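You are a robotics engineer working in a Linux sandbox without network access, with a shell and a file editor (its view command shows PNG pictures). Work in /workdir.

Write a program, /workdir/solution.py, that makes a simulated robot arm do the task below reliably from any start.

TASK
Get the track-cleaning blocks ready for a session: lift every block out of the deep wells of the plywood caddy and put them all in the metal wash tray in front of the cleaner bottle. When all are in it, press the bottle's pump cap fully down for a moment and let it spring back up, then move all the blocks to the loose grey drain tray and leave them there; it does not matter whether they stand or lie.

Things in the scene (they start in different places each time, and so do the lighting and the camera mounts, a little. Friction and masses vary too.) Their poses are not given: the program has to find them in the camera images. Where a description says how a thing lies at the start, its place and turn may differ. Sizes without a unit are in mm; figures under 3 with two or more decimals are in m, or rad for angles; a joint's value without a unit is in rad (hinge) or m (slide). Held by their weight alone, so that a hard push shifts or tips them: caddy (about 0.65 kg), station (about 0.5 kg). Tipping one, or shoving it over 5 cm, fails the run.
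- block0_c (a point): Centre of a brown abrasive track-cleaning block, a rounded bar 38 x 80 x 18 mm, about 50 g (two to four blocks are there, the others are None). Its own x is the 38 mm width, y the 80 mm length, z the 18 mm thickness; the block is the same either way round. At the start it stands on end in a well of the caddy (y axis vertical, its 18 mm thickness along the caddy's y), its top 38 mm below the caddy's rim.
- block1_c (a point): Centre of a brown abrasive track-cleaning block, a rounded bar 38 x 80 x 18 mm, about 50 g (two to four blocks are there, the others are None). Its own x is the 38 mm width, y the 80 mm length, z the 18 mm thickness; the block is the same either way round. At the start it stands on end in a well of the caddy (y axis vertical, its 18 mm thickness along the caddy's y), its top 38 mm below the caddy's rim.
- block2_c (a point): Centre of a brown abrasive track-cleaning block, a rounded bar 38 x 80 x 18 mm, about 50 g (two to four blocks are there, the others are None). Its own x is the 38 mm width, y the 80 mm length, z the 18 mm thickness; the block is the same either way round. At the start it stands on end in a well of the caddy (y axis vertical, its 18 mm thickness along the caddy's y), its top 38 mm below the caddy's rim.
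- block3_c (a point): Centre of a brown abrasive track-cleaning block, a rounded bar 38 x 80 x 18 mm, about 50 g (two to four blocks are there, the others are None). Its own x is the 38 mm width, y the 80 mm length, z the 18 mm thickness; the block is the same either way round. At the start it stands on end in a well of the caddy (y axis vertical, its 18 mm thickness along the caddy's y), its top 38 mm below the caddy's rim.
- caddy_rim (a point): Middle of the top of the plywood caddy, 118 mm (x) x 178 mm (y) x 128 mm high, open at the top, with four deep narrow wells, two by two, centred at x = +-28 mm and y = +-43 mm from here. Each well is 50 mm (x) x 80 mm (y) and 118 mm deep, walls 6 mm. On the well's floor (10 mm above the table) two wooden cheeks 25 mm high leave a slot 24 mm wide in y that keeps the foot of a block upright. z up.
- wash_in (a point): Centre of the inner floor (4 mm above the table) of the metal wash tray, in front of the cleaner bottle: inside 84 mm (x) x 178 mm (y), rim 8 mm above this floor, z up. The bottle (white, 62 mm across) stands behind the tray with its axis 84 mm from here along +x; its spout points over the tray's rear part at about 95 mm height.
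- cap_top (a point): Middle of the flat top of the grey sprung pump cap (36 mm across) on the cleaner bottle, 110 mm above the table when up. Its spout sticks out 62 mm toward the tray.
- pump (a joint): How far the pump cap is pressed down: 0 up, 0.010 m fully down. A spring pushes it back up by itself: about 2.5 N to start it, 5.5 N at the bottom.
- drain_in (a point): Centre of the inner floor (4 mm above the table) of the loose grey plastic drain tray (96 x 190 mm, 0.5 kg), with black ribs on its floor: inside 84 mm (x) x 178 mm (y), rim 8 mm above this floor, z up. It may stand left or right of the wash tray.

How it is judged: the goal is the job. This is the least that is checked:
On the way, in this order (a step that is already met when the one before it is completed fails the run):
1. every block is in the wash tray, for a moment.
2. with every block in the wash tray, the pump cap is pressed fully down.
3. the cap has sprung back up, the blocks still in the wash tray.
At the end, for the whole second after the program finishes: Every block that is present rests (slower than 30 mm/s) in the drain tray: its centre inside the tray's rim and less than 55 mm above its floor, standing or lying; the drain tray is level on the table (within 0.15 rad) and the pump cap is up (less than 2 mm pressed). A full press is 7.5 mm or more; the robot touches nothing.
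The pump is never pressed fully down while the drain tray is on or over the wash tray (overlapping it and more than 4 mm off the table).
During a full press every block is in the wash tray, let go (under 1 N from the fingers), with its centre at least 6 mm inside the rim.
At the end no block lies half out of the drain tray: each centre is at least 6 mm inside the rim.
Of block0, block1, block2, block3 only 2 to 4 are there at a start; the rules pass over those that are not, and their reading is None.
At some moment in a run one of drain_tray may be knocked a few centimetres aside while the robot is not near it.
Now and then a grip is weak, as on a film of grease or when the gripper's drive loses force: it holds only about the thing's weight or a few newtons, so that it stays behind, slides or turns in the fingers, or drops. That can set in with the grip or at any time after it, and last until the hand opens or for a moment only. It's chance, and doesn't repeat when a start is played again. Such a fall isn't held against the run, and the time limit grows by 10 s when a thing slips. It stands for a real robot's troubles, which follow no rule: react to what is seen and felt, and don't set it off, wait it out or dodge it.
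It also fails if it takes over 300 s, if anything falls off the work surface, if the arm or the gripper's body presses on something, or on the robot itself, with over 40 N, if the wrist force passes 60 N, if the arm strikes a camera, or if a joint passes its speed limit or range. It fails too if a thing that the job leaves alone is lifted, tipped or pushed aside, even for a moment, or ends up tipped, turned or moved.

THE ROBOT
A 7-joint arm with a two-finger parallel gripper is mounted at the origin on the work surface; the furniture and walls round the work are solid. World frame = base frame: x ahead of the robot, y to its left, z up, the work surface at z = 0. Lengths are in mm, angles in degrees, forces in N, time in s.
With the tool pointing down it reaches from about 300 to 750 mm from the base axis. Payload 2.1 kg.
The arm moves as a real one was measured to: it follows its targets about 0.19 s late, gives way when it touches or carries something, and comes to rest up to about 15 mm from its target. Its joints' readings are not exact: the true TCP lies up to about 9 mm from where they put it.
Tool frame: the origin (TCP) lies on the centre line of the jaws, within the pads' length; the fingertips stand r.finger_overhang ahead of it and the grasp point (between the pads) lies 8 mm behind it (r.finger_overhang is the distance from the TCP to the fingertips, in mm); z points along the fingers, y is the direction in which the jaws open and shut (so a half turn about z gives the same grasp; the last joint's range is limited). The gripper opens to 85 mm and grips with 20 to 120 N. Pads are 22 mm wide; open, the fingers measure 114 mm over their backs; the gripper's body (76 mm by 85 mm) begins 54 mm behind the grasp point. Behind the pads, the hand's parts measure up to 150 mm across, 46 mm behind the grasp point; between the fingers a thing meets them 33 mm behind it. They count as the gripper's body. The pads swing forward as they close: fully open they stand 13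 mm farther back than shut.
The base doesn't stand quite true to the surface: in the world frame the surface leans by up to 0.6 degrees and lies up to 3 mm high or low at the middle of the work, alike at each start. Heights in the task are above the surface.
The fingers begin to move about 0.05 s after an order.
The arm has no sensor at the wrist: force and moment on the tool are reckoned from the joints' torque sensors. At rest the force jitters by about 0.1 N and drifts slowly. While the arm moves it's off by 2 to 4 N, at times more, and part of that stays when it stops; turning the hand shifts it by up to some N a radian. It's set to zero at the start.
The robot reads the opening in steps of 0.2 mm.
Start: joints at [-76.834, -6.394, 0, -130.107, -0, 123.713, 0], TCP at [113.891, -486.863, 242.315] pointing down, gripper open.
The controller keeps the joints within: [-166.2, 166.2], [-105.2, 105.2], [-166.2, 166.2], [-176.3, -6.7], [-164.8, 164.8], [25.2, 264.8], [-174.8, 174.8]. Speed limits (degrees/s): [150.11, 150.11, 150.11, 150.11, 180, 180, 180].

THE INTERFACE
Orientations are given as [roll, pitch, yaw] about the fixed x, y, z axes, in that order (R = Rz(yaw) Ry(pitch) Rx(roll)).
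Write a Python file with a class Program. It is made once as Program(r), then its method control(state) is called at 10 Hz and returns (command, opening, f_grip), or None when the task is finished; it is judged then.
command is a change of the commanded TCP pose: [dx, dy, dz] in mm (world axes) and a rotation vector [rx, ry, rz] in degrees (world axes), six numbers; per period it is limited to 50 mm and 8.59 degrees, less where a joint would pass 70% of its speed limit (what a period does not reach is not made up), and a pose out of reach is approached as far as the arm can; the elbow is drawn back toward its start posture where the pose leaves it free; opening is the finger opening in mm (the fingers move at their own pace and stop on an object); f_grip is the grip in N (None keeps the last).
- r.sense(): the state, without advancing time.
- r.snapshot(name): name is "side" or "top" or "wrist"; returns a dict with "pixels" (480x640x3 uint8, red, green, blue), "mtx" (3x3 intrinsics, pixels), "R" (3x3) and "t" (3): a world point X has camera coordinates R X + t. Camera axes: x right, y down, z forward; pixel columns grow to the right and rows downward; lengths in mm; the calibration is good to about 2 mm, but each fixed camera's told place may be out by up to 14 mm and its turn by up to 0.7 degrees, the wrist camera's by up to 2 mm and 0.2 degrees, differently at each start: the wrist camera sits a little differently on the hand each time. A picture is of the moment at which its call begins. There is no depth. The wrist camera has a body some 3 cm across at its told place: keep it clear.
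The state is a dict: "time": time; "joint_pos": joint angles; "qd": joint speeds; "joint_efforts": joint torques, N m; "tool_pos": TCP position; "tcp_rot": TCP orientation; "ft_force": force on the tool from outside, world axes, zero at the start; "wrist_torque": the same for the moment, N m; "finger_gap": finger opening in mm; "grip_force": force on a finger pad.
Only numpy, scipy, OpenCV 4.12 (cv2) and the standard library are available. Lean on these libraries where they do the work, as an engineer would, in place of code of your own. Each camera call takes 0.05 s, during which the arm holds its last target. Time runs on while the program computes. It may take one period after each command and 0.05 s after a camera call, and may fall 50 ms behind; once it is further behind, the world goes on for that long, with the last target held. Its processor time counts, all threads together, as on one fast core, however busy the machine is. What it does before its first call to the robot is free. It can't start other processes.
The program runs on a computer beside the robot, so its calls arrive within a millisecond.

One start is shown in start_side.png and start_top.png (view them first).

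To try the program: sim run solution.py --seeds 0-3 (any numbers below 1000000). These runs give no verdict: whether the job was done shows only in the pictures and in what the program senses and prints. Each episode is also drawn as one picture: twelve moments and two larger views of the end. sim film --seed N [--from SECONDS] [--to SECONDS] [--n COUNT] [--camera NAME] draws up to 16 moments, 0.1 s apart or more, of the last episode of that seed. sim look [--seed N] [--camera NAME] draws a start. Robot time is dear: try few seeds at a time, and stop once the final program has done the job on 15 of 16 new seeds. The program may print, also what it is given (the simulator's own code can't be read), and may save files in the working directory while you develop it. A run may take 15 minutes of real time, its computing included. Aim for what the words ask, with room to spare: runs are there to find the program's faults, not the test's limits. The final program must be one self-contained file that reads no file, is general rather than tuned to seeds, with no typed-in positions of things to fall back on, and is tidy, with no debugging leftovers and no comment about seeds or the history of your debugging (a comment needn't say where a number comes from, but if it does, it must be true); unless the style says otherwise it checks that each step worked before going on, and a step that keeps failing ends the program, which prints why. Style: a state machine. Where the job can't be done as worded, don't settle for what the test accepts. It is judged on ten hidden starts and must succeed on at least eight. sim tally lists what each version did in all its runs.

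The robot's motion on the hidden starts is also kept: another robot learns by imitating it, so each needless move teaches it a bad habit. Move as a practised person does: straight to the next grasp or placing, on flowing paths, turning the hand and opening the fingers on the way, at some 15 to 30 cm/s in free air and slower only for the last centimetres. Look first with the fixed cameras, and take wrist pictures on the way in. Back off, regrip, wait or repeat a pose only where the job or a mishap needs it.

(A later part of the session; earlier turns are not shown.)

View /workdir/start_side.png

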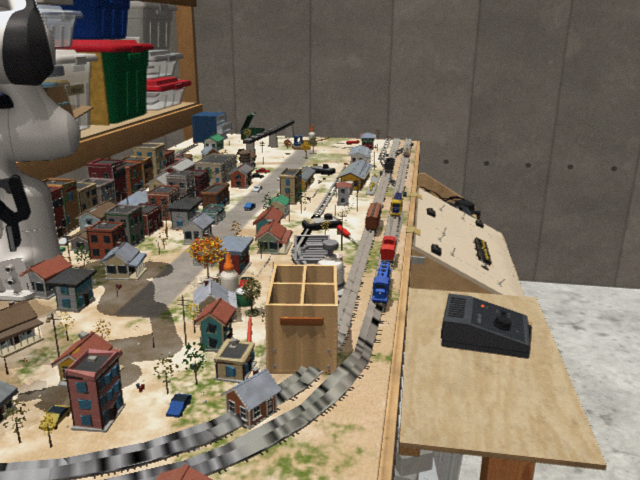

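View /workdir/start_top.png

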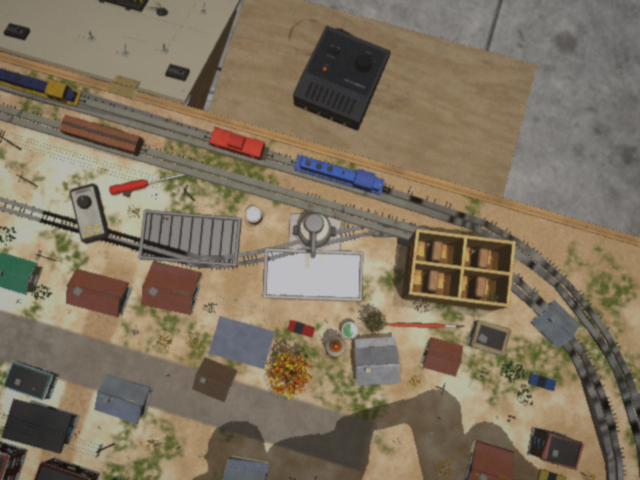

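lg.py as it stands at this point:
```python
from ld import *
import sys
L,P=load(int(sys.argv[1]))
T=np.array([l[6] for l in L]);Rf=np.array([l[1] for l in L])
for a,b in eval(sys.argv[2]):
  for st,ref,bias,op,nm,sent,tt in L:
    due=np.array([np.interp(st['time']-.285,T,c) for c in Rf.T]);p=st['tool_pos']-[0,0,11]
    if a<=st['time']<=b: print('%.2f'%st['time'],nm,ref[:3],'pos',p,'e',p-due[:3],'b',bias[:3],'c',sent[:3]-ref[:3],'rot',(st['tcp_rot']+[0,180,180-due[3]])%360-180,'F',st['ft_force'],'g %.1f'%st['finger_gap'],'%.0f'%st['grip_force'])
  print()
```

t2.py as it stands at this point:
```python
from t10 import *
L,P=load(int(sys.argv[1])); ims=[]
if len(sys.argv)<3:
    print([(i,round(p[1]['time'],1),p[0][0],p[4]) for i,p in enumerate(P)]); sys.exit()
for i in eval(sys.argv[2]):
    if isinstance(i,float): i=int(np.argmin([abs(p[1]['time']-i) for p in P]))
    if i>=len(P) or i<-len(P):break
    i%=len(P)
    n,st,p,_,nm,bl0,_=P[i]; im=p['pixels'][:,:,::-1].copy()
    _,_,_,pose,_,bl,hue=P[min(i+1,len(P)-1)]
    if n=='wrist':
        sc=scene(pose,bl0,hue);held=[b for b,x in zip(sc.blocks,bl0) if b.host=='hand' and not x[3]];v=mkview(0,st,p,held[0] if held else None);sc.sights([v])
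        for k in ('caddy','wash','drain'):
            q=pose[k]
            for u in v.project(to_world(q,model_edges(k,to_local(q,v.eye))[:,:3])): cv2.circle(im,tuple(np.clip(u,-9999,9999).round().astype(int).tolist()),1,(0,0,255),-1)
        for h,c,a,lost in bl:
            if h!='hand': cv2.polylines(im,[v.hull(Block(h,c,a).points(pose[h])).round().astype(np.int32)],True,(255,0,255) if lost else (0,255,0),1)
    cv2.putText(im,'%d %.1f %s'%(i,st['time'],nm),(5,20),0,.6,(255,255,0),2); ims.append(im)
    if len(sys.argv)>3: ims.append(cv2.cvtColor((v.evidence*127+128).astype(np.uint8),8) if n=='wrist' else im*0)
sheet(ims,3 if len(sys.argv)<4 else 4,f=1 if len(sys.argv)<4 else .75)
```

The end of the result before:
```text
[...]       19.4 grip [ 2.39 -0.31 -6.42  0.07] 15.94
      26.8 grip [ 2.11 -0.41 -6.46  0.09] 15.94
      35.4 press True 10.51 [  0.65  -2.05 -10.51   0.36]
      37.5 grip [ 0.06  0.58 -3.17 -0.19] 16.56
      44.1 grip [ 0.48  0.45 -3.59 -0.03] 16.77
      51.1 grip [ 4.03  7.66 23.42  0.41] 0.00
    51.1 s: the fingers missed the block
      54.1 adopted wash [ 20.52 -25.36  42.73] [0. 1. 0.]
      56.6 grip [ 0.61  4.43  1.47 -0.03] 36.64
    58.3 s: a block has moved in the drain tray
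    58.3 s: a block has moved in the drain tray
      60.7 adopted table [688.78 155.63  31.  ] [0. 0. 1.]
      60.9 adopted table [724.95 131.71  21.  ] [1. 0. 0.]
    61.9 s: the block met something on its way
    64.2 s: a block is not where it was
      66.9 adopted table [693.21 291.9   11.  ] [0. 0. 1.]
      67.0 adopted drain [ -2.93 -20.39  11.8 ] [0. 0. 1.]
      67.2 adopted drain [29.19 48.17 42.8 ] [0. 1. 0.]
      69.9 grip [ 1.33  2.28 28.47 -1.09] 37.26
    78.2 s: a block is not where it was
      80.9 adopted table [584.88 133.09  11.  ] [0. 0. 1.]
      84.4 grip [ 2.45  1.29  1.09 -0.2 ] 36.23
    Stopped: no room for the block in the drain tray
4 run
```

```bash
cd /workdir && export OMP_NUM_THREADS=1 OPENBLAS_NUM_THREADS=1; python3 lg.py 35 "[(33.2,36.4),(38,40)]" | cut -c1-200; awk '/record 35/,/Done/' out.txt | awk '$1>27 && $1<46' | grep -v found;  python3 t2.py 35 "[31.5,34.0,34.5,37.5,38.,40.,40.7,43.5,45.7]"
```

View /workdir/a.png

```text
33.27 pump [650.7 -72.4  87.8] pos [649.1 -72.  101.3] e [-1.6  0.4  5. ] b [-2.2  2.5  2.4] c [ 0.8  2.7 -3. ] rot [-0.8 -0.2  1.4] F [-2.2  1.4  5.1] g -0.0 2
33.37 pump [650.7 -72.4  84.8] pos [649.1 -72.   99.1] e [-1.6  0.4  5.8] b [-2.5  3.2  2.4] c [ 0.5  3.4 -3. ] rot [-0.8 -0.2  1.4] F [-1.9  1.9  5.6] g -0.0 3
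33.47 pump [650.7 -72.4  81.8] pos [649.4 -72.   98.7] e [-1.3  0.4  8.4] b [-4.   3.8  2.4] c [-1.  4. -3.] rot [-0.8 -0.3  1.4] F [-4.   1.8 10.5] g -0.0 5
33.57 pump [650.7 -72.4  81.8] pos [649.4 -72.   98.6] e [-1.3  0.4 11.3] b [-4.   3.8  2.4] c [-1.3  4.2 -0.3] rot [-0.8 -0.3  1.4] F [-3.6  1.6 11.6] g -0.0 5
33.67 reach [649.5 -72.  105.6] pos [649.5 -72.   98.6] e [-1.2  0.4 14.3] b [-4.   3.8  2.4] c [-8.7  5.  10.4] rot [-0.8 -0.4  1.4] F [-4.2  1.5 13.1] g -0.0 6
33.77 reach [649.3 -72.2 117.7] pos [650.  -71.9  98.8] e [-0.7  0.5 17. ] b [-4.   3.8  2.3] c [-8.5  4.5 11.8] rot [-0.8 -0.5  1.4] F [-3.4  1.2  8.5] g -0.0 4
33.87 reach [643.9 -77.8 126.1] pos [650.1 -71.9 101.4] e [-0.4  0.4 16. ] b [-4.1  3.8  2. ] c [-15.2   3.8   2.3] rot [-0.8 -0.6  1.4] F [-1.9 -0.1  2.9] g -0.0 2
33.97 reach [631.4 -90.7 131.4] pos [649.9 -71.9 110.7] e [0.4 0.1 3.3] b [-4.2  3.7  1.4] c [-19.    4.7   2.9] rot [-0.8 -0.7  1.4] F [-1.6  1.4 -0.4] g 0.0 0
34.07 reach [ 604.8 -118.5  130.3] pos [646.5 -72.8 120. ] e [-2.   0.3  1. ] b [-3.8  3.7  1.2] c [-14.4   5.9   3.5] rot [-0.7 -0.5  1.2] F [0.9 2.7 0.7] g 6.0 0
34.22 reach [ 591.6 -132.4  124.5] pos [633.5 -82.  126.3] e [-2.2  4.1 -3.2] b [-3.4  2.9  1.8] c [-10.4   5.2   2.1] rot [-0.5 -0.1  0.7] F [1.  1.7 0.8] g 28.4 0
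34.32 reach [ 581.6 -143.   115.7] pos [619.7 -95.  127.5] e [-0.2  7.8 -3.4] b [-3.4  1.5  2.4] c [-8.5  1.8  3.5] rot [-0.4  0.2  0.8] F [0.7 1.7 0.2] g 32.1 0
34.42 reach [ 575.5 -149.2  105.3] pos [ 603.8 -114.5  126. ] e [ 0.9  6.1 -3.4] b [-3.6  0.4  3. ] c [-6.1  0.7  4.2] rot [-0.4  0.1  1. ] F [-0.4  1.  -0.1] g 32.1 0
34.52 reach [ 573.3 -151.6   95.6] pos [ 589.  -134.   121.4] e [-1.1  0.1 -1.8] b [-3.4  0.4  3.4] c [-1.2  0.9 -0.6] rot [-0.6 -0.   1. ] F [-0.7  0.3  1.2] g 32.1 0
34.62 reach [ 573.2 -151.7   87.9] pos [ 578.  -148.2  114. ] e [-2.7 -4.3 -0.2] b [-2.9  1.2  3.4] c [0.6 1.5 0.4] rot [-0.7 -0.1  1.1] F [-0.9 -0.2  1.5] g 32.1 0
34.77 reach [ 573.3 -151.7   84.1] pos [ 569.5 -155.2  100.7] e [-4.5 -4.4  1.7] b [-2.1  2.   3.1] c [ 1.7  2.  -1.2] rot [-0.7 -0.1  1.1] F [-0.5 -0.3  0.4] g 32.1 0
34.87 reach [ 573.3 -151.6   83.8] pos [ 568.7 -154.4   93.8] e [-4.6 -2.7  1.5] b [-1.3  2.5  2.8] c [2.3 2.  0.9] rot [-0.7 -0.1  1.2] F [-1.1  0.4  0.1] g 32.1 0
34.97 grip [ 573.3 -151.6   79.6] pos [ 569.4 -153.4   88.2] e [-3.8 -1.7  0.8] b [-0.6  2.8  2.8] c [ 2.5  2.1 -5.4] rot [-0.7 -0.1  1.3] F [-0.9  0.3  0.5] g 32.1 0
35.07 grip [ 573.3 -151.6   75.4] pos [ 569.9 -152.6   84.1] e [-3.4 -1.   0.1] b [0.  3.  2.8] c [ 3.4  2.1 -2. ] rot [-0.7 -0.2  1.3] F [-0.4  0.   0.3] g 32.1 0
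35.17 grip [ 573.3 -151.6   71.2] pos [ 569.8 -152.    80.9] e [-3.5 -0.4 -2.3] b [0.7 3.  2.8] c [ 4.   2.1 -2. ] rot [-0.7 -0.1  1.4] F [ 0.3 -0.5  0.8] g 32.1 0
35.27 grip [ 573.4 -151.6   67. ] pos [ 569.9 -151.7   76.9] e [-3.4 -0.1 -2.1] b [1.3 3.  2.8] c [ 4.6  2.1 -2. ] rot [-0.7 -0.   1.4] F [0.5 0.4 0.8] g 32.1 0
35.37 grip [ 573.4 -151.6   62.8] pos [ 571.3 -152.    75.9] e [-2.1 -0.4  1.1] b [1.7 3.1 2.8] c [ 4.6  2.4 -2. ] rot [-0.8 -0.2  1.4] F [-0.2 -0.   3.6] g 32.1 1
35.47 grip [ 573.4 -151.6   75.7] pos [ 572.1 -152.    75.7] e [-1.3 -0.4  5.1] b [1.7 3.1 2.8] c [ 3.4  2.4 -1.7] rot [-0.9 -0.4  1.5] F [-2.   0.4  7.2] g 32.1 3
35.62 grip [ 573.4 -151.6   75.7] pos [ 573.2 -152.3   75.9] e [-0.2 -0.7 11.6] b [1.7 3.1 2.8] c [ 3.4  2.4 -1.7] rot [-1.  -0.6  1.5] F [-2.9 -0.5 10.7] g 26.1 5
35.72 grip [ 573.4 -151.6   75.7] pos [ 574.3 -152.4   76.9] e [ 1.  -0.8  8.4] b [1.7 3.1 2.8] c [ 3.4  2.4 -1.7] rot [-1.  -0.7  1.5] F [-1.1  0.5  1.7] g 15.7 59
35.82 carry [ 573.4 -151.6   82.7] pos [ 574.4 -151.9   76.6] e [ 1.1 -0.3  0.9] b [1.5 3.2 2.6] c [-4.9  4.6 11. ] rot [-1.  -0.7  1.5] F [-2.   0.4  2.6] g 15.7 60
35.92 carry [ 573.4 -151.6   96.7] pos [ 574.4 -151.9   76.7] e [ 1.1 -0.3  0.9] b [1.3 3.2 2.5] c [-5.1  4.1 12.3] rot [-1.  -0.7  1.5] F [-1.8  0.6  2.9] g 15.7 60
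36.02 carry [ 573.4 -151.6  117.7] pos [ 573.9 -151.6   77.5] e [ 0.5 -0.   0.7] b [1.2 3.2 2.4] c [-4.1  2.9 13.9] rot [-0.9 -0.6  1.5] F [-1.7  0.6 -1.2] g 15.7 59
36.12 carry [ 573.4 -151.6  136.8] pos [ 572.4 -150.9   83.3] e [-0.9  0.7 -1.5] b [1.4 3.1 2.6] c [-3.4  1.9  7.4] rot [-0.7 -0.3  1.5] F [-0.6  0.7 -2.5] g 15.7 59
36.22 carry [ 573.4 -151.6  152.2] pos [ 572.8 -150.7   97.7] e [-0.5  0.9 -2.2] b [1.4 2.9 3. ] c [-3.1  1.1  6.3] rot [-0.6 -0.2  1.5] F [-0.4  0.4 -2.6] g 15.7 59
36.32 carry [ 573.4 -151.6  164.2] pos [ 574.1 -150.5  117.7] e [ 0.8  1.1 -2.9] b [1.3 2.7 3.5] c [-3.   0.6  7. ] rot [-0.5 -0.1  1.5] F [-0.3 -0.2 -0.2] g 15.7 59

38.02 carry [ 565.2 -382.9   92.9] pos [ 563.9 -387.8  131.7] e [-1.4 -4.7  3.7] b [1.  0.3 3.6] c [ 5.1  1.4 -0.7] rot [-0.6 -0.4  0.8] F [-0.2  0.1  0.8] g 15.7 59
38.12 carry [ 565.2 -382.9   87. ] pos [ 564.8 -385.6  113.1] e [-0.4 -2.7  0.3] b [1.1 0.7 3.5] c [5.  1.7 0.2] rot [-0.6 -0.5  0.9] F [ 0.8  1.  -0.4] g 15.7 59
38.22 carry [ 565.2 -382.9   84. ] pos [ 565.7 -382.7   97.7] e [ 0.5  0.2 -3. ] b [1.  0.7 4.1] c [4.5 0.9 1.6] rot [-0.5 -0.4  1.2] F [-0.2  0.  -1.1] g 15.7 59
38.32 carry [ 565.2 -382.9   83.6] pos [ 566.5 -380.6   87.3] e [ 1.3  2.3 -4.7] b [0.7 0.3 4.9] c [3.8 0.  2.9] rot [-0.4 -0.3  1.3] F [ 0.6  1.  -2. ] g 15.7 59
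38.42 set_down [ 565.2 -382.9   80.6] pos [ 566.8 -380.2   82.4] e [ 1.6  2.7 -4.2] b [ 0.5 -0.2  4.9] c [ 3.1 -0.2 -3.2] rot [-0.3 -0.4  1.3] F [ 0.9  1.  -0.8] g 15.7 59
38.52 set_down [ 565.2 -382.9   77.6] pos [ 566.6 -381.    81.7] e [ 1.4  1.9 -2.3] b [ 0.2 -0.5  4.9] c [ 3.1 -0.6 -0.9] rot [-0.2 -0.4  1.2] F [0.4 1.2 0.3] g 15.7 59
38.62 set_down [ 565.2 -382.9   74.6] pos [ 565.9 -382.    81. ] e [ 0.8  0.9 -2.2] b [ 0.1 -0.7  4.9] c [ 3.1 -0.5 -0.9] rot [-0.1 -0.5  1.1] F [0.8 0.8 0.3] g 15.7 59
38.72 set_down [ 565.2 -382.9   71.6] pos [ 565.5 -382.5   79.2] e [ 0.3  0.3 -1. ] b [ 0.  -0.8  4.9] c [ 3.2 -0.4 -0.9] rot [-0.  -0.5  1. ] F [0.2 0.1 0.5] g 15.7 59
38.82 set_down [ 565.2 -382.9   78.3] pos [ 565.8 -382.8   78.3] e [0.7 0.1 1.1] b [-0.1 -0.8  4.9] c [ 2.8 -0.1 -0.6] rot [ 0.  -0.7  1. ] F [-0.3  1.3  4.8] g 15.7 60
38.92 set_down [ 565.2 -382.9   78.3] pos [ 566.2 -382.6   77.8] e [1.  0.3 3.6] b [-0.3 -0.8  4.9] c [ 2.5 -0.2 -0.6] rot [ 0.1 -0.7  0.9] F [1.  0.7 1.2] g 21.7 0
39.02 reach [ 565.2 -382.9   85.3] pos [ 566.3 -381.7   76.5] e [1.1 1.1 3.8] b [-0.5 -1.   5.2] c [-2.9  2.9 13.8] rot [ 0.2 -0.7  1. ] F [0.7 0.5 0.4] g 27.9 0
39.12 reach [ 565.2 -380.8   98.6] pos [ 566.6 -381.2   76.4] e [ 1.4  1.7 -1.9] b [-0.8 -1.3  5.6] c [-6.2  3.5 15.8] rot [ 0.3 -0.7  1. ] F [0.6 0.3 0.6] g 27.9 0
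39.22 reach [ 565.3 -369.4  109.7] pos [ 567.3 -381.5   78.6] e [ 2.2  1.4 -0.8] b [-1.2 -1.6  5.7] c [-11.    5.9   9.2] rot [ 0.3 -0.9  1. ] F [ 0.7  0.2 -0.9] g 27.9 0
39.32 reach [ 565.5 -348.3  119.1] pos [ 567.6 -381.9   87.8] e [2.4 0.7 0.4] b [-1.6 -1.7  5.6] c [-14.7   8.   10.7] rot [ 0.2 -1.1  1.1] F [ 0.3 -0.2 -1.3] g 27.9 0
39.42 reach [ 565.8 -321.2  126. ] pos [ 566.5 -378.8  100.9] e [1.3 0.2 0.6] b [-1.8 -1.7  5.5] c [-11.5   4.2   9.7] rot [ 0.1 -0.8  1.4] F [-0.5 -0.7 -0.9] g 31.7 0
39.52 reach [ 566.  -293.5  130.2] pos [ 565.6 -368.   113. ] e [ 0.3 -1.8  1.9] b [-1.9 -1.4  5.2] c [-12.2   3.3   8.6] rot [ 0.  -0.6  1.5] F [-1.  -1.2 -0.8] g 32.1 0
39.62 reach [ 566.3 -265.7  132.6] pos [ 565.9 -347.9  123.1] e [ 0.3 -3.6  2.9] b [-1.9 -0.8  4.7] c [-12.3   3.5   7.7] rot [-0.  -0.6  1.5] F [ 0.2 -1.   0.3] g 32.1 0
39.72 reach [ 566.6 -237.7  133.7] pos [ 566.5 -320.1  130.5] e [ 0.7 -3.   3.9] b [-2.1 -0.2  4. ] c [-12.4   2.7   6.1] rot [-0.  -0.4  0.9] F [-0.1 -0.1  1. ] g 32.1 0
39.82 reach [ 566.8 -209.7  133.4] pos [ 567.5 -289.   134.9] e [1.4 0.4 4.3] b [-2.3 -0.3  3.2] c [-12.4   0.5   4.5] rot [-0.1 -0.4  0.6] F [0.7 0.  0.6] g 32.1 0
39.92 reach [ 567.1 -184.1  131.8] pos [ 567.6 -257.8  136.3] e [1.2 3.7 3.5] b [-2.5 -1.   2.5] c [-11.4  -3.    3.4] rot [-0.1 -0.4  0.5] F [ 0.2 -0.5  0.3] g 32.1 0

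      27.4 grip [ 1.74 -0.08 -7.19 -0.15] 15.94
      27.4 state carry
      27.4 placing [-5.26 54.   76.81  0.  ] 0.00
      29.2 refine wash [567.9  -87.06  -2.31  10.01] 0.63 229.15
      29.2 check wash [ -7.52 -65.05  44.  ] [ 0. -3.  0.] 0.29 1.00 0.00
      29.2 check wash [-7.46 14.61 44.  ] [ 2. -2.  0.] 0.81 0.98 0.00
      29.2 check wash [ -6.58 -27.16  44.  ] [0. 0. 0.] 0.49 0.98 0.00
      29.5 refine wash [568.16 -87.42  -2.31  10.17] 0.48 200.18
      29.5 check wash [ -7.52 -65.05  44.  ] [0. 0. 0.] 0.89 0.98 0.00
      29.5 check wash [-7.46 14.61 44.  ] [ 2. -1.  0.] 1.03 0.97 0.00
      29.5 check wash [ -6.58 -27.16  44.  ] [ 0. -1.  0.] 0.84 0.99 0.00
      30.3 state set_down
      30.8 set [ 1.65 -0.06  1.24  0.07] True
      31.0 state choose
      31.0 state pump
      32.1 refine wash [568.01 -87.21  -2.24  10.15] 0.67 157.31
      32.1 check wash [ -7.52 -65.05  44.  ] [0. 1. 0.] 1.02 0.98 0.00
      32.1 check wash [-6.46 14.11 44.  ] [0. 0. 0.] 1.03 0.97 0.00
      32.1 check wash [ -6.58 -27.16  44.  ] [0. 0. 0.] 1.02 0.98 0.00
      32.1 check wash [-7.54 54.15 44.  ] [ 4. -1.  0.] 1.02 0.98 0.00
      33.7 press True 9.20 [-1.15  0.44 -9.2   0.15]
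      33.7 state choose
      33.7 state reach
      34.1 refine wash [569.04 -87.04  -2.21  10.13] 0.37 119.96
      34.1 cap -2.00 0.80 0.80
      34.1 check wash [ -7.52 -64.55  44.  ] [0. 0. 0.] 1.02 0.98 0.00
      34.7 refine wash [569.43 -87.23  -2.17  10.18] 0.41 113.98
      34.7 check wash [ -7.52 -64.55  44.  ] [0. 1. 0.] 1.03 0.97 0.00
      35.0 state grip
      35.5 top drain [ 0.01 -0.14  0.   -0.23] 0.46 0.46
      35.8 grip [ 1.05 -0.32  6.82  0.26] 15.73
      35.8 state carry
      35.8 placing [  0.97 -66.    78.82   0.  ] 0.00
      37.4 refine drain [ 580.59 -319.08   -2.29  -14.41] 0.67 0.67 190.40
      37.7 refine drain [ 580.68 -318.72   -2.17  -14.44] 0.70 0.70 175.23
      38.4 state set_down
      38.8 set [ 0.67  0.09  1.68 -0.3 ] True
      39.0 state choose
      39.0 state reach
      40.2 refine wash [569.89 -87.9   -2.16  10.18] 0.30 132.95
      40.2 check wash [ -6.58 -27.16  44.  ] [4. 2. 0.] 0.94 0.97 0.00
      40.6 refine wash [569.42 -87.37  -2.1   10.19] 0.46 117.74
      40.6 check wash [ -6.58 -27.16  44.  ] [4. 1. 0.] 0.98 0.96 0.00
      40.9 state grip
      41.5 top drain [-32.7  -46.24   0.     0.32] 0.54 -0.05
      41.8 grip [ 0.41 -0.82 -3.69  0.09] 16.56
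      41.8 state carry
      41.8 placing [  0.25 -24.    68.31   0.  ] 0.00
      43.5 refine drain [ 547.43 -365.09   -2.32  -13.53] 0.60 0.60 191.47
      43.5 check drain [  0.82 -64.61  44.  ] [ 0. -4.  0.] 1.02 0.52 0.00
    43.5 s: a block has moved in the drain tray
      43.5 state choose
      43.5 state search
      45.6 refine drain [ 546.82 -364.14   -2.25  -14.18] 0.73 0.73 261.46
      45.8 adopted table [ 534.37 -479.44   11.  ] [0. 0. 1.]
      45.8 state choose
      45.8 state carry
      45.8 placing [  0.25 -56.    68.31   0.  ] 0.00
```

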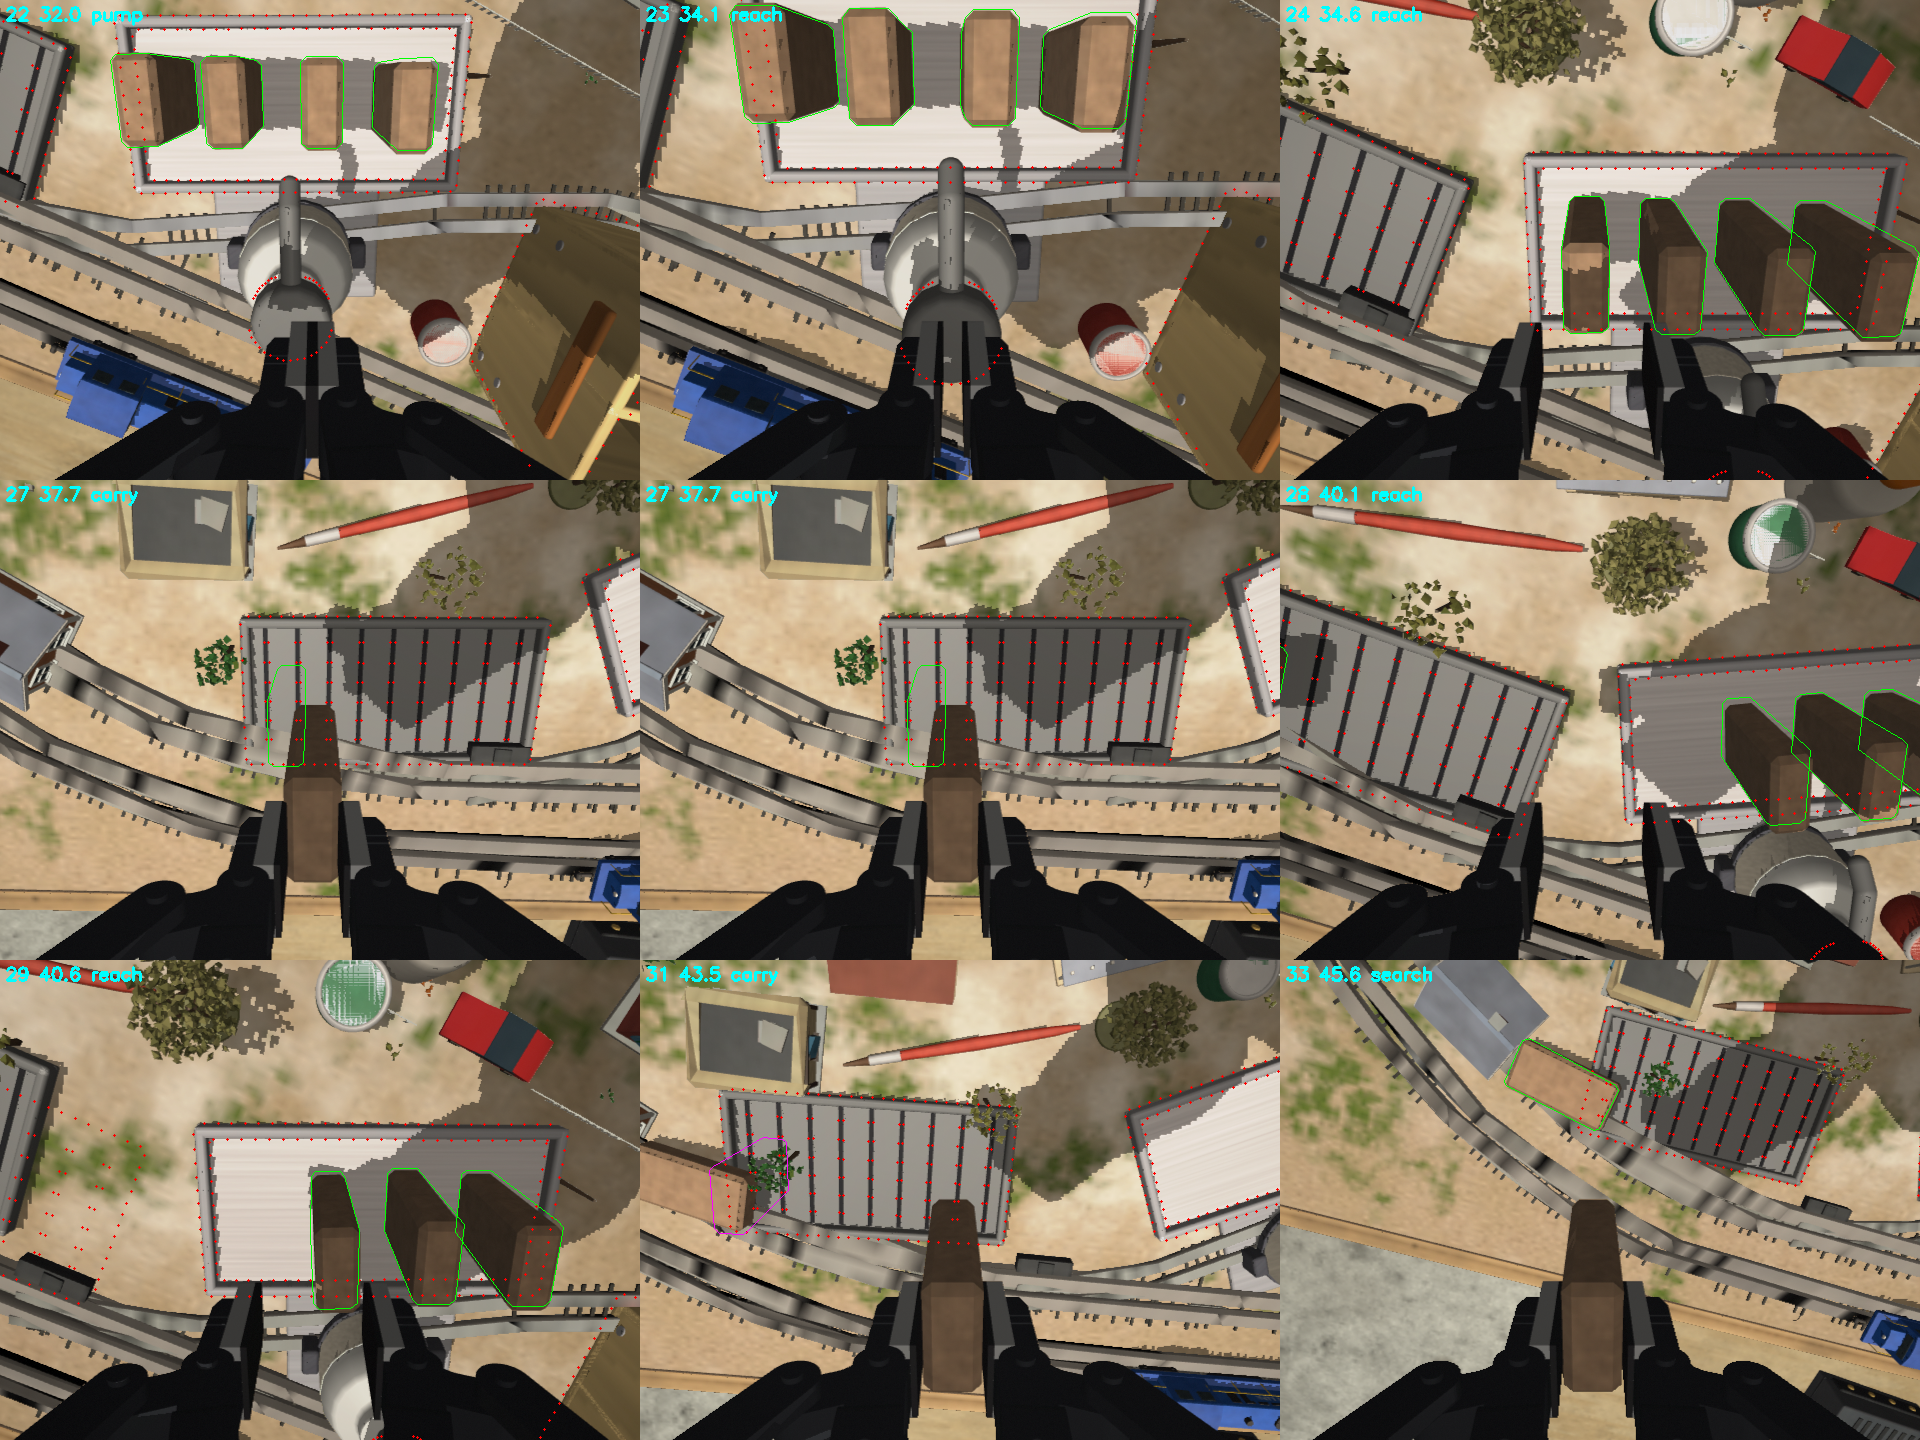

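```bash
cd /workdir && export OMP_NUM_THREADS=1 OPENBLAS_NUM_THREADS=1; sim film --seed 21 --from 35.0 --to 35.8 --n 9 --camera wrist; ls -t pics | head -1; cp pics/$(ls -t pics | head -1) b.png; awk '/record 34/,/Stopped/' out.txt | awk '$1>44' | grep -v "found\|state"; python3 t2.py 34 "[34.,49.3,50.,54.,55.5,58.3,60.6,66.8,80.8]"; python3 lg.py 34 "[(49.3,51.2)]" | cut -c1-200
```

View /workdir/b.png

View /workdir/a.png

```text
picture: /workdir/pics/part_2_21.png
part_2_21.png
    record 34
    INJECT carry 0 at 6.2
      44.1 grip [ 0.48  0.45 -3.59 -0.03] 16.77
      44.1 placing [ 0.47 28.   63.41  0.  ] 0.00
      45.8 refine drain [658.49 175.31  -1.32  10.61] 0.45 0.45 189.37
      45.8 check drain [ 0.22 68.51 44.  ] [ 4. -1.  0.] 1.02 0.93 0.00
      46.1 refine drain [657.96 176.46  -1.45  10.37] 0.51 167.17
      46.1 check drain [ 2.22 68.01 44.  ] [ 2. -1.  0.] 1.03 0.91 0.00
      47.6 set [ 1.71 -0.6  -6.95  0.17] True
      49.2 refine wash [570.74 -57.52  -1.45  -1.6 ] 0.38 141.45
      49.2 check wash [ 19.91 -24.58  44.  ] [ 0. -1.  0.] 1.01 0.97 0.00
      49.8 refine wash [570.45 -57.93  -1.5   -1.58] 0.43 124.04
      49.8 check wash [ 19.91 -25.08  44.  ] [0. 0. 0.] 1.02 0.97 0.00
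      50.5 top drain [ 0.11 -0.04 -0.   -0.14] 0.43 0.43
      51.1 grip [ 4.03  7.66 23.42  0.41] 0.00
    51.1 s: the fingers missed the block
      53.9 refine wash [576.18 -75.22  -1.58  -0.31] 0.12 0.60 263.85
      53.9 check wash [ -7.48 -55.25  11.  ] [-2.  2.  0.] 1.02 0.92 0.09
      54.1 adopted wash [ 20.52 -25.36  42.73] [0. 1. 0.]
      54.4 refine wash [576.09 -75.24  -1.68  -0.23] 0.59 263.52
      54.4 check wash [ 20.52 -25.36  42.73] [0. 0. 0.] 1.03 1.00 0.01
      55.1 refine wash [576.05 -74.74  -1.75   0.09] 0.46 120.54
      55.1 check wash [ 20.52 -25.36  42.73] [0. 0. 0.] 1.02 0.99 0.01
      56.2 top drain [ 0.32 -0.   -0.   -0.15] 0.43 0.42
      56.6 grip [ 0.61  4.43  1.47 -0.03] 36.64
      56.6 placing [  0.6  -18.    68.47   0.  ] 0.00
      58.3 refine drain [657.42 177.42  -1.45  10.35] 0.06 0.04 198.27
      58.3 check drain [ 3.22 67.51 44.  ] [ 2. -3.  0.] 0.87 0.44 0.00
    58.3 s: a block has moved in the drain tray
      58.3 check drain [ 0.46 26.55 44.  ] [ 2. -1.  0.] 1.02 0.11 0.00
    58.3 s: a block has moved in the drain tray
      60.5 refine drain [636.86 173.78  -1.45  -2.42] 0.09 0.16 263.17
      60.7 adopted table [688.78 155.63  31.  ] [0. 0. 1.]
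      60.9 adopted table [724.95 131.71  21.  ] [1. 0. 0.]
      60.9 placing [ 0.6  70.   68.47  0.  ] 0.00
      61.2 refine drain [636.76 174.52  -1.45  -3.83] 0.19 0.19 264.23
      61.5 refine drain [636.88 173.02  -1.45  -3.48] 0.04 229.05
    61.9 s: the block met something on its way
      62.3 placing [ 0.6  38.   68.47  0.  ] 0.00
      62.7 refine drain [657.27 177.22  -1.48  10.99] 0.08 0.36 191.70
      63.0 refine drain [657.72 176.88  -1.57  10.55] 0.39 150.81
      63.4 set [ 3.43  1.48 34.08  0.31] True
      64.3 check table [688.78 155.63  31.  ] [-4. -4.  0.] 0.60 0.25 0.27
    64.2 s: a block is not where it was
      66.7 refine drain [659.6  175.33  -1.66  10.22] 0.41 0.41 264.33
      66.7 check drain [ 1.15 39.34 44.  ] [ 4. -4.  0.] 1.04 0.18 0.22
      66.7 check table [724.95 131.71  21.  ] [-2.  3.  0.] 1.03 0.00 0.00
      66.9 adopted table [693.21 291.9   11.  ] [0. 0. 1.]
      67.0 adopted drain [ -2.93 -20.39  11.8 ] [0. 0. 1.]
      67.2 adopted drain [29.19 48.17 42.8 ] [0. 1. 0.]
      68.0 check table [693.21 291.9   11.  ] [ 0. -4.  0.] 0.99 0.98 0.00
      69.2 check table [693.21 289.9   11.  ] [-2. -4.  0.] 0.98 0.75 0.04
      69.6 top drain [ 0.74  0.35 -0.   -0.57] 0.34 0.34
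      69.9 grip [ 1.33  2.28 28.47 -1.09] 37.26
      69.9 placing [ -4.52 -33.92  54.27  83.28] 0.00
      72.2 refine drain [657.46 177.61  -1.77  10.37] 0.41 0.41 147.68
      72.2 check drain [ -2.93 -20.39  11.8 ] [0. 0. 0.] 1.02 0.87 0.00
      72.2 check drain [29.19 48.17 42.8 ] [ 4. -1.  0.] 0.15 0.00 0.00
      73.2 refine drain [657.87 177.11  -1.88  10.31] 0.40 147.55
      73.2 check drain [ -2.93 -20.39  11.8 ] [0. 0. 0.] 1.02 0.89 0.00
      73.2 check drain [29.19 48.17 42.8 ] [-4. -4.  0.] 0.00 0.00 0.00
      75.2 set [-2.11 -1.93 -1.83 -0.09] True
      78.2 refine wash [575.71 -74.65  -1.75  -0.19] -0.02 136.14
      78.2 check wash [ -8.48 -54.25  11.  ] [-2.  0.  0.] 1.02 0.00 0.00
    78.2 s: a block is not where it was
      80.8 refine wash [577.28 -75.6   -1.76  -0.39] 0.03 0.05 263.91
      80.9 adopted table [584.88 133.09  11.  ] [0. 0. 1.]
      82.2 check table [584.88 133.09  11.  ] [ 0. -2.  0.] 1.02 0.75 0.00
      83.3 check table [584.88 132.09  11.  ] [0. 0. 0.] 1.00 0.69 0.00
      84.1 top drain [-0.08  0.15 -0.   -0.44] 0.23 0.22
      84.4 grip [ 2.45  1.29  1.09 -0.2 ] 36.23
    Stopped: no room for the block in the drain tray
49.30 reach [593.4 -67.2 130. ] pos [603.3 -13.1 138.5] e [-1.4  3.  -1. ] b [-1.3  3.1  2.4] c [-2.5  4.9  3.3] rot [-1.  -0.1  1.3] F [ 1.1 -1.4  0.9] g 58.0 0
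49.40 reach [591.1 -77.9 124.6] pos [599.4 -30.9 136.1] e [-0.8  5.6 -0.7] b [-1.2  2.1  2.6] c [-1.   2.4  1.7] rot [-1.  -0.2  1.2] F [1.3 0.3 0.4] g 58.0 0
49.50 reach [590.  -83.1 117.1] pos [596.  -49.9 132.7] e [-0.2  4.8 -0.9] b [-1.2  1.2  2.7] c [ 1.3  1.1 -3.7] rot [-1.1 -0.2  1.1] F [1.1 0.2 0.4] g 58.0 0
49.60 reach [589.9 -83.1 103.1] pos [592.4 -67.4 129.1] e [-0.7  1.5 -0.1] b [-1.   1.   2.7] c [ 2.4  0.7 -7.9] rot [-1.1 -0.3  1. ] F [ 0.9 -0.6  0.6] g 58.0 0
49.70 reach [589.8 -83.4  92.4] pos [589.3 -79.9 124. ] e [-1.6 -1.2  0.6] b [-0.7  1.2  2.6] c [2.7 0.7 0.4] rot [-1.1 -0.3  1. ] F [ 0.3 -0.8  1.5] g 58.0 0
49.85 reach [589.7 -83.5  86.6] pos [587.7 -86.8 108.2] e [-2.3 -3.7  0.2] b [-0.3  1.8  2.6] c [ 3.2  2.3 -1.3] rot [-1.2 -0.1  1.1] F [ 1.4 -1.4  0.7] g 58.0 0
49.95 reach [589.7 -83.5  84.5] pos [588.5 -86.4  97.3] e [-1.3 -3.2 -1.2] b [-0.1  2.4  2.8] c [3.  2.9 1.6] rot [-1.2 -0.1  1.1] F [0.9 0.  0.5] g 58.0 0
50.05 grip [589.7 -83.5  82.3] pos [589.2 -85.7  90.2] e [-0.5 -2.3 -1.3] b [0.  2.8 2.8] c [ 2.5  3.2 -2. ] rot [-1.3 -0.2  1.1] F [ 0.8 -0.5  3.7] g 58.0 2
50.15 grip [589.7 -83.5  79.6] pos [589.4 -85.6  88.1] e [-0.3 -2.1  1.9] b [0.1 3.2 2.8] c [ 2.5  3.6 -2.3] rot [-1.3 -0.3  1.1] F [-0.8 -1.   4.3] g 58.0 2
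50.25 grip [589.7 -83.6  76. ] pos [589.7 -85.3  88.1] e [ 0.  -1.7  3.9] b [0.  3.5 2.8] c [ 2.4  3.9 -2.8] rot [-1.3 -0.4  1.2] F [-0.4 -1.7  4.2] g 58.0 2
50.35 grip [589.7 -83.6  71.9] pos [589.8 -85.1  87.5] e [ 0.1 -1.6  5.6] b [0.  3.8 2.8] c [ 2.5  4.3 -2.5] rot [-1.2 -0.5  1.1] F [-0.8 -1.6  4.4] g 58.0 2
50.45 grip [589.7 -83.6  85.7] pos [589.7 -85.1  85.7] e [ 0.1 -1.5  6.7] b [0.  3.8 2.8] c [ 2.1  4.  -1.8] rot [-1.2 -0.5  1.1] F [-0.5 -1.4  5.3] g 58.0 2
50.60 grip [589.7 -83.6  85.7] pos [590.2 -83.7  83.3] e [ 0.5 -0.1  9.9] b [0.  3.8 2.8] c [ 2.1  4.  -1.7] rot [-1.  -0.6  1.1] F [-2.1  1.9 16.6] g 52.2 7
50.70 grip [589.7 -83.6  85.7] pos [592.7 -78.9  87.4] e [3.  4.6 9.5] b [0.  3.8 2.8] c [ 2.1  4.  -1.7] rot [-0.8 -1.1  1.4] F [-0.1  0.2  5.9] g 37.3 2
50.80 grip [589.7 -83.6  85.7] pos [593.6 -76.1  88.9] e [4.  7.4 3.2] b [0.  3.8 2.8] c [ 2.1  4.  -1.7] rot [-0.7 -1.2  1.7] F [0.5 1.7 5.1] g 22.4 2
50.90 grip [589.7 -83.6  85.7] pos [593.8 -75.   88.9] e [4.1 8.6 3.2] b [0.  3.8 2.8] c [ 2.1  4.  -1.7] rot [-0.6 -1.2  1.8] F [0.9 1.4 4.9] g 7.2 2
51.00 grip [589.7 -83.6  85.7] pos [593.7 -75.4  88.9] e [4.1 8.1 3.2] b [0.  3.8 2.8] c [ 2.1  4.  -1.7] rot [-0.6 -1.2  1.7] F [-1.   1.2  4.6] g 0.0 2
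51.10 grip [589.7 -83.6  85.7] pos [593.7 -75.9  88.9] e [4.  7.7 3.2] b [-0.7  2.4  2.8] c [ 0.2  0.4 -1.7] rot [-0.6 -1.2  1.7] F [-0.2  1.6  4.7] g 0.0 2
51.20 grip [589.7 -83.6  85.7] pos [593.6 -76.3  88.9] e [4.  7.2 3.2] b [-1.4  1.1  2.8] c [-0.5 -0.8 -1.7] rot [-0.6 -1.2  1.6] F [-0.2 -1.5  4.3] g 6.0 2
```

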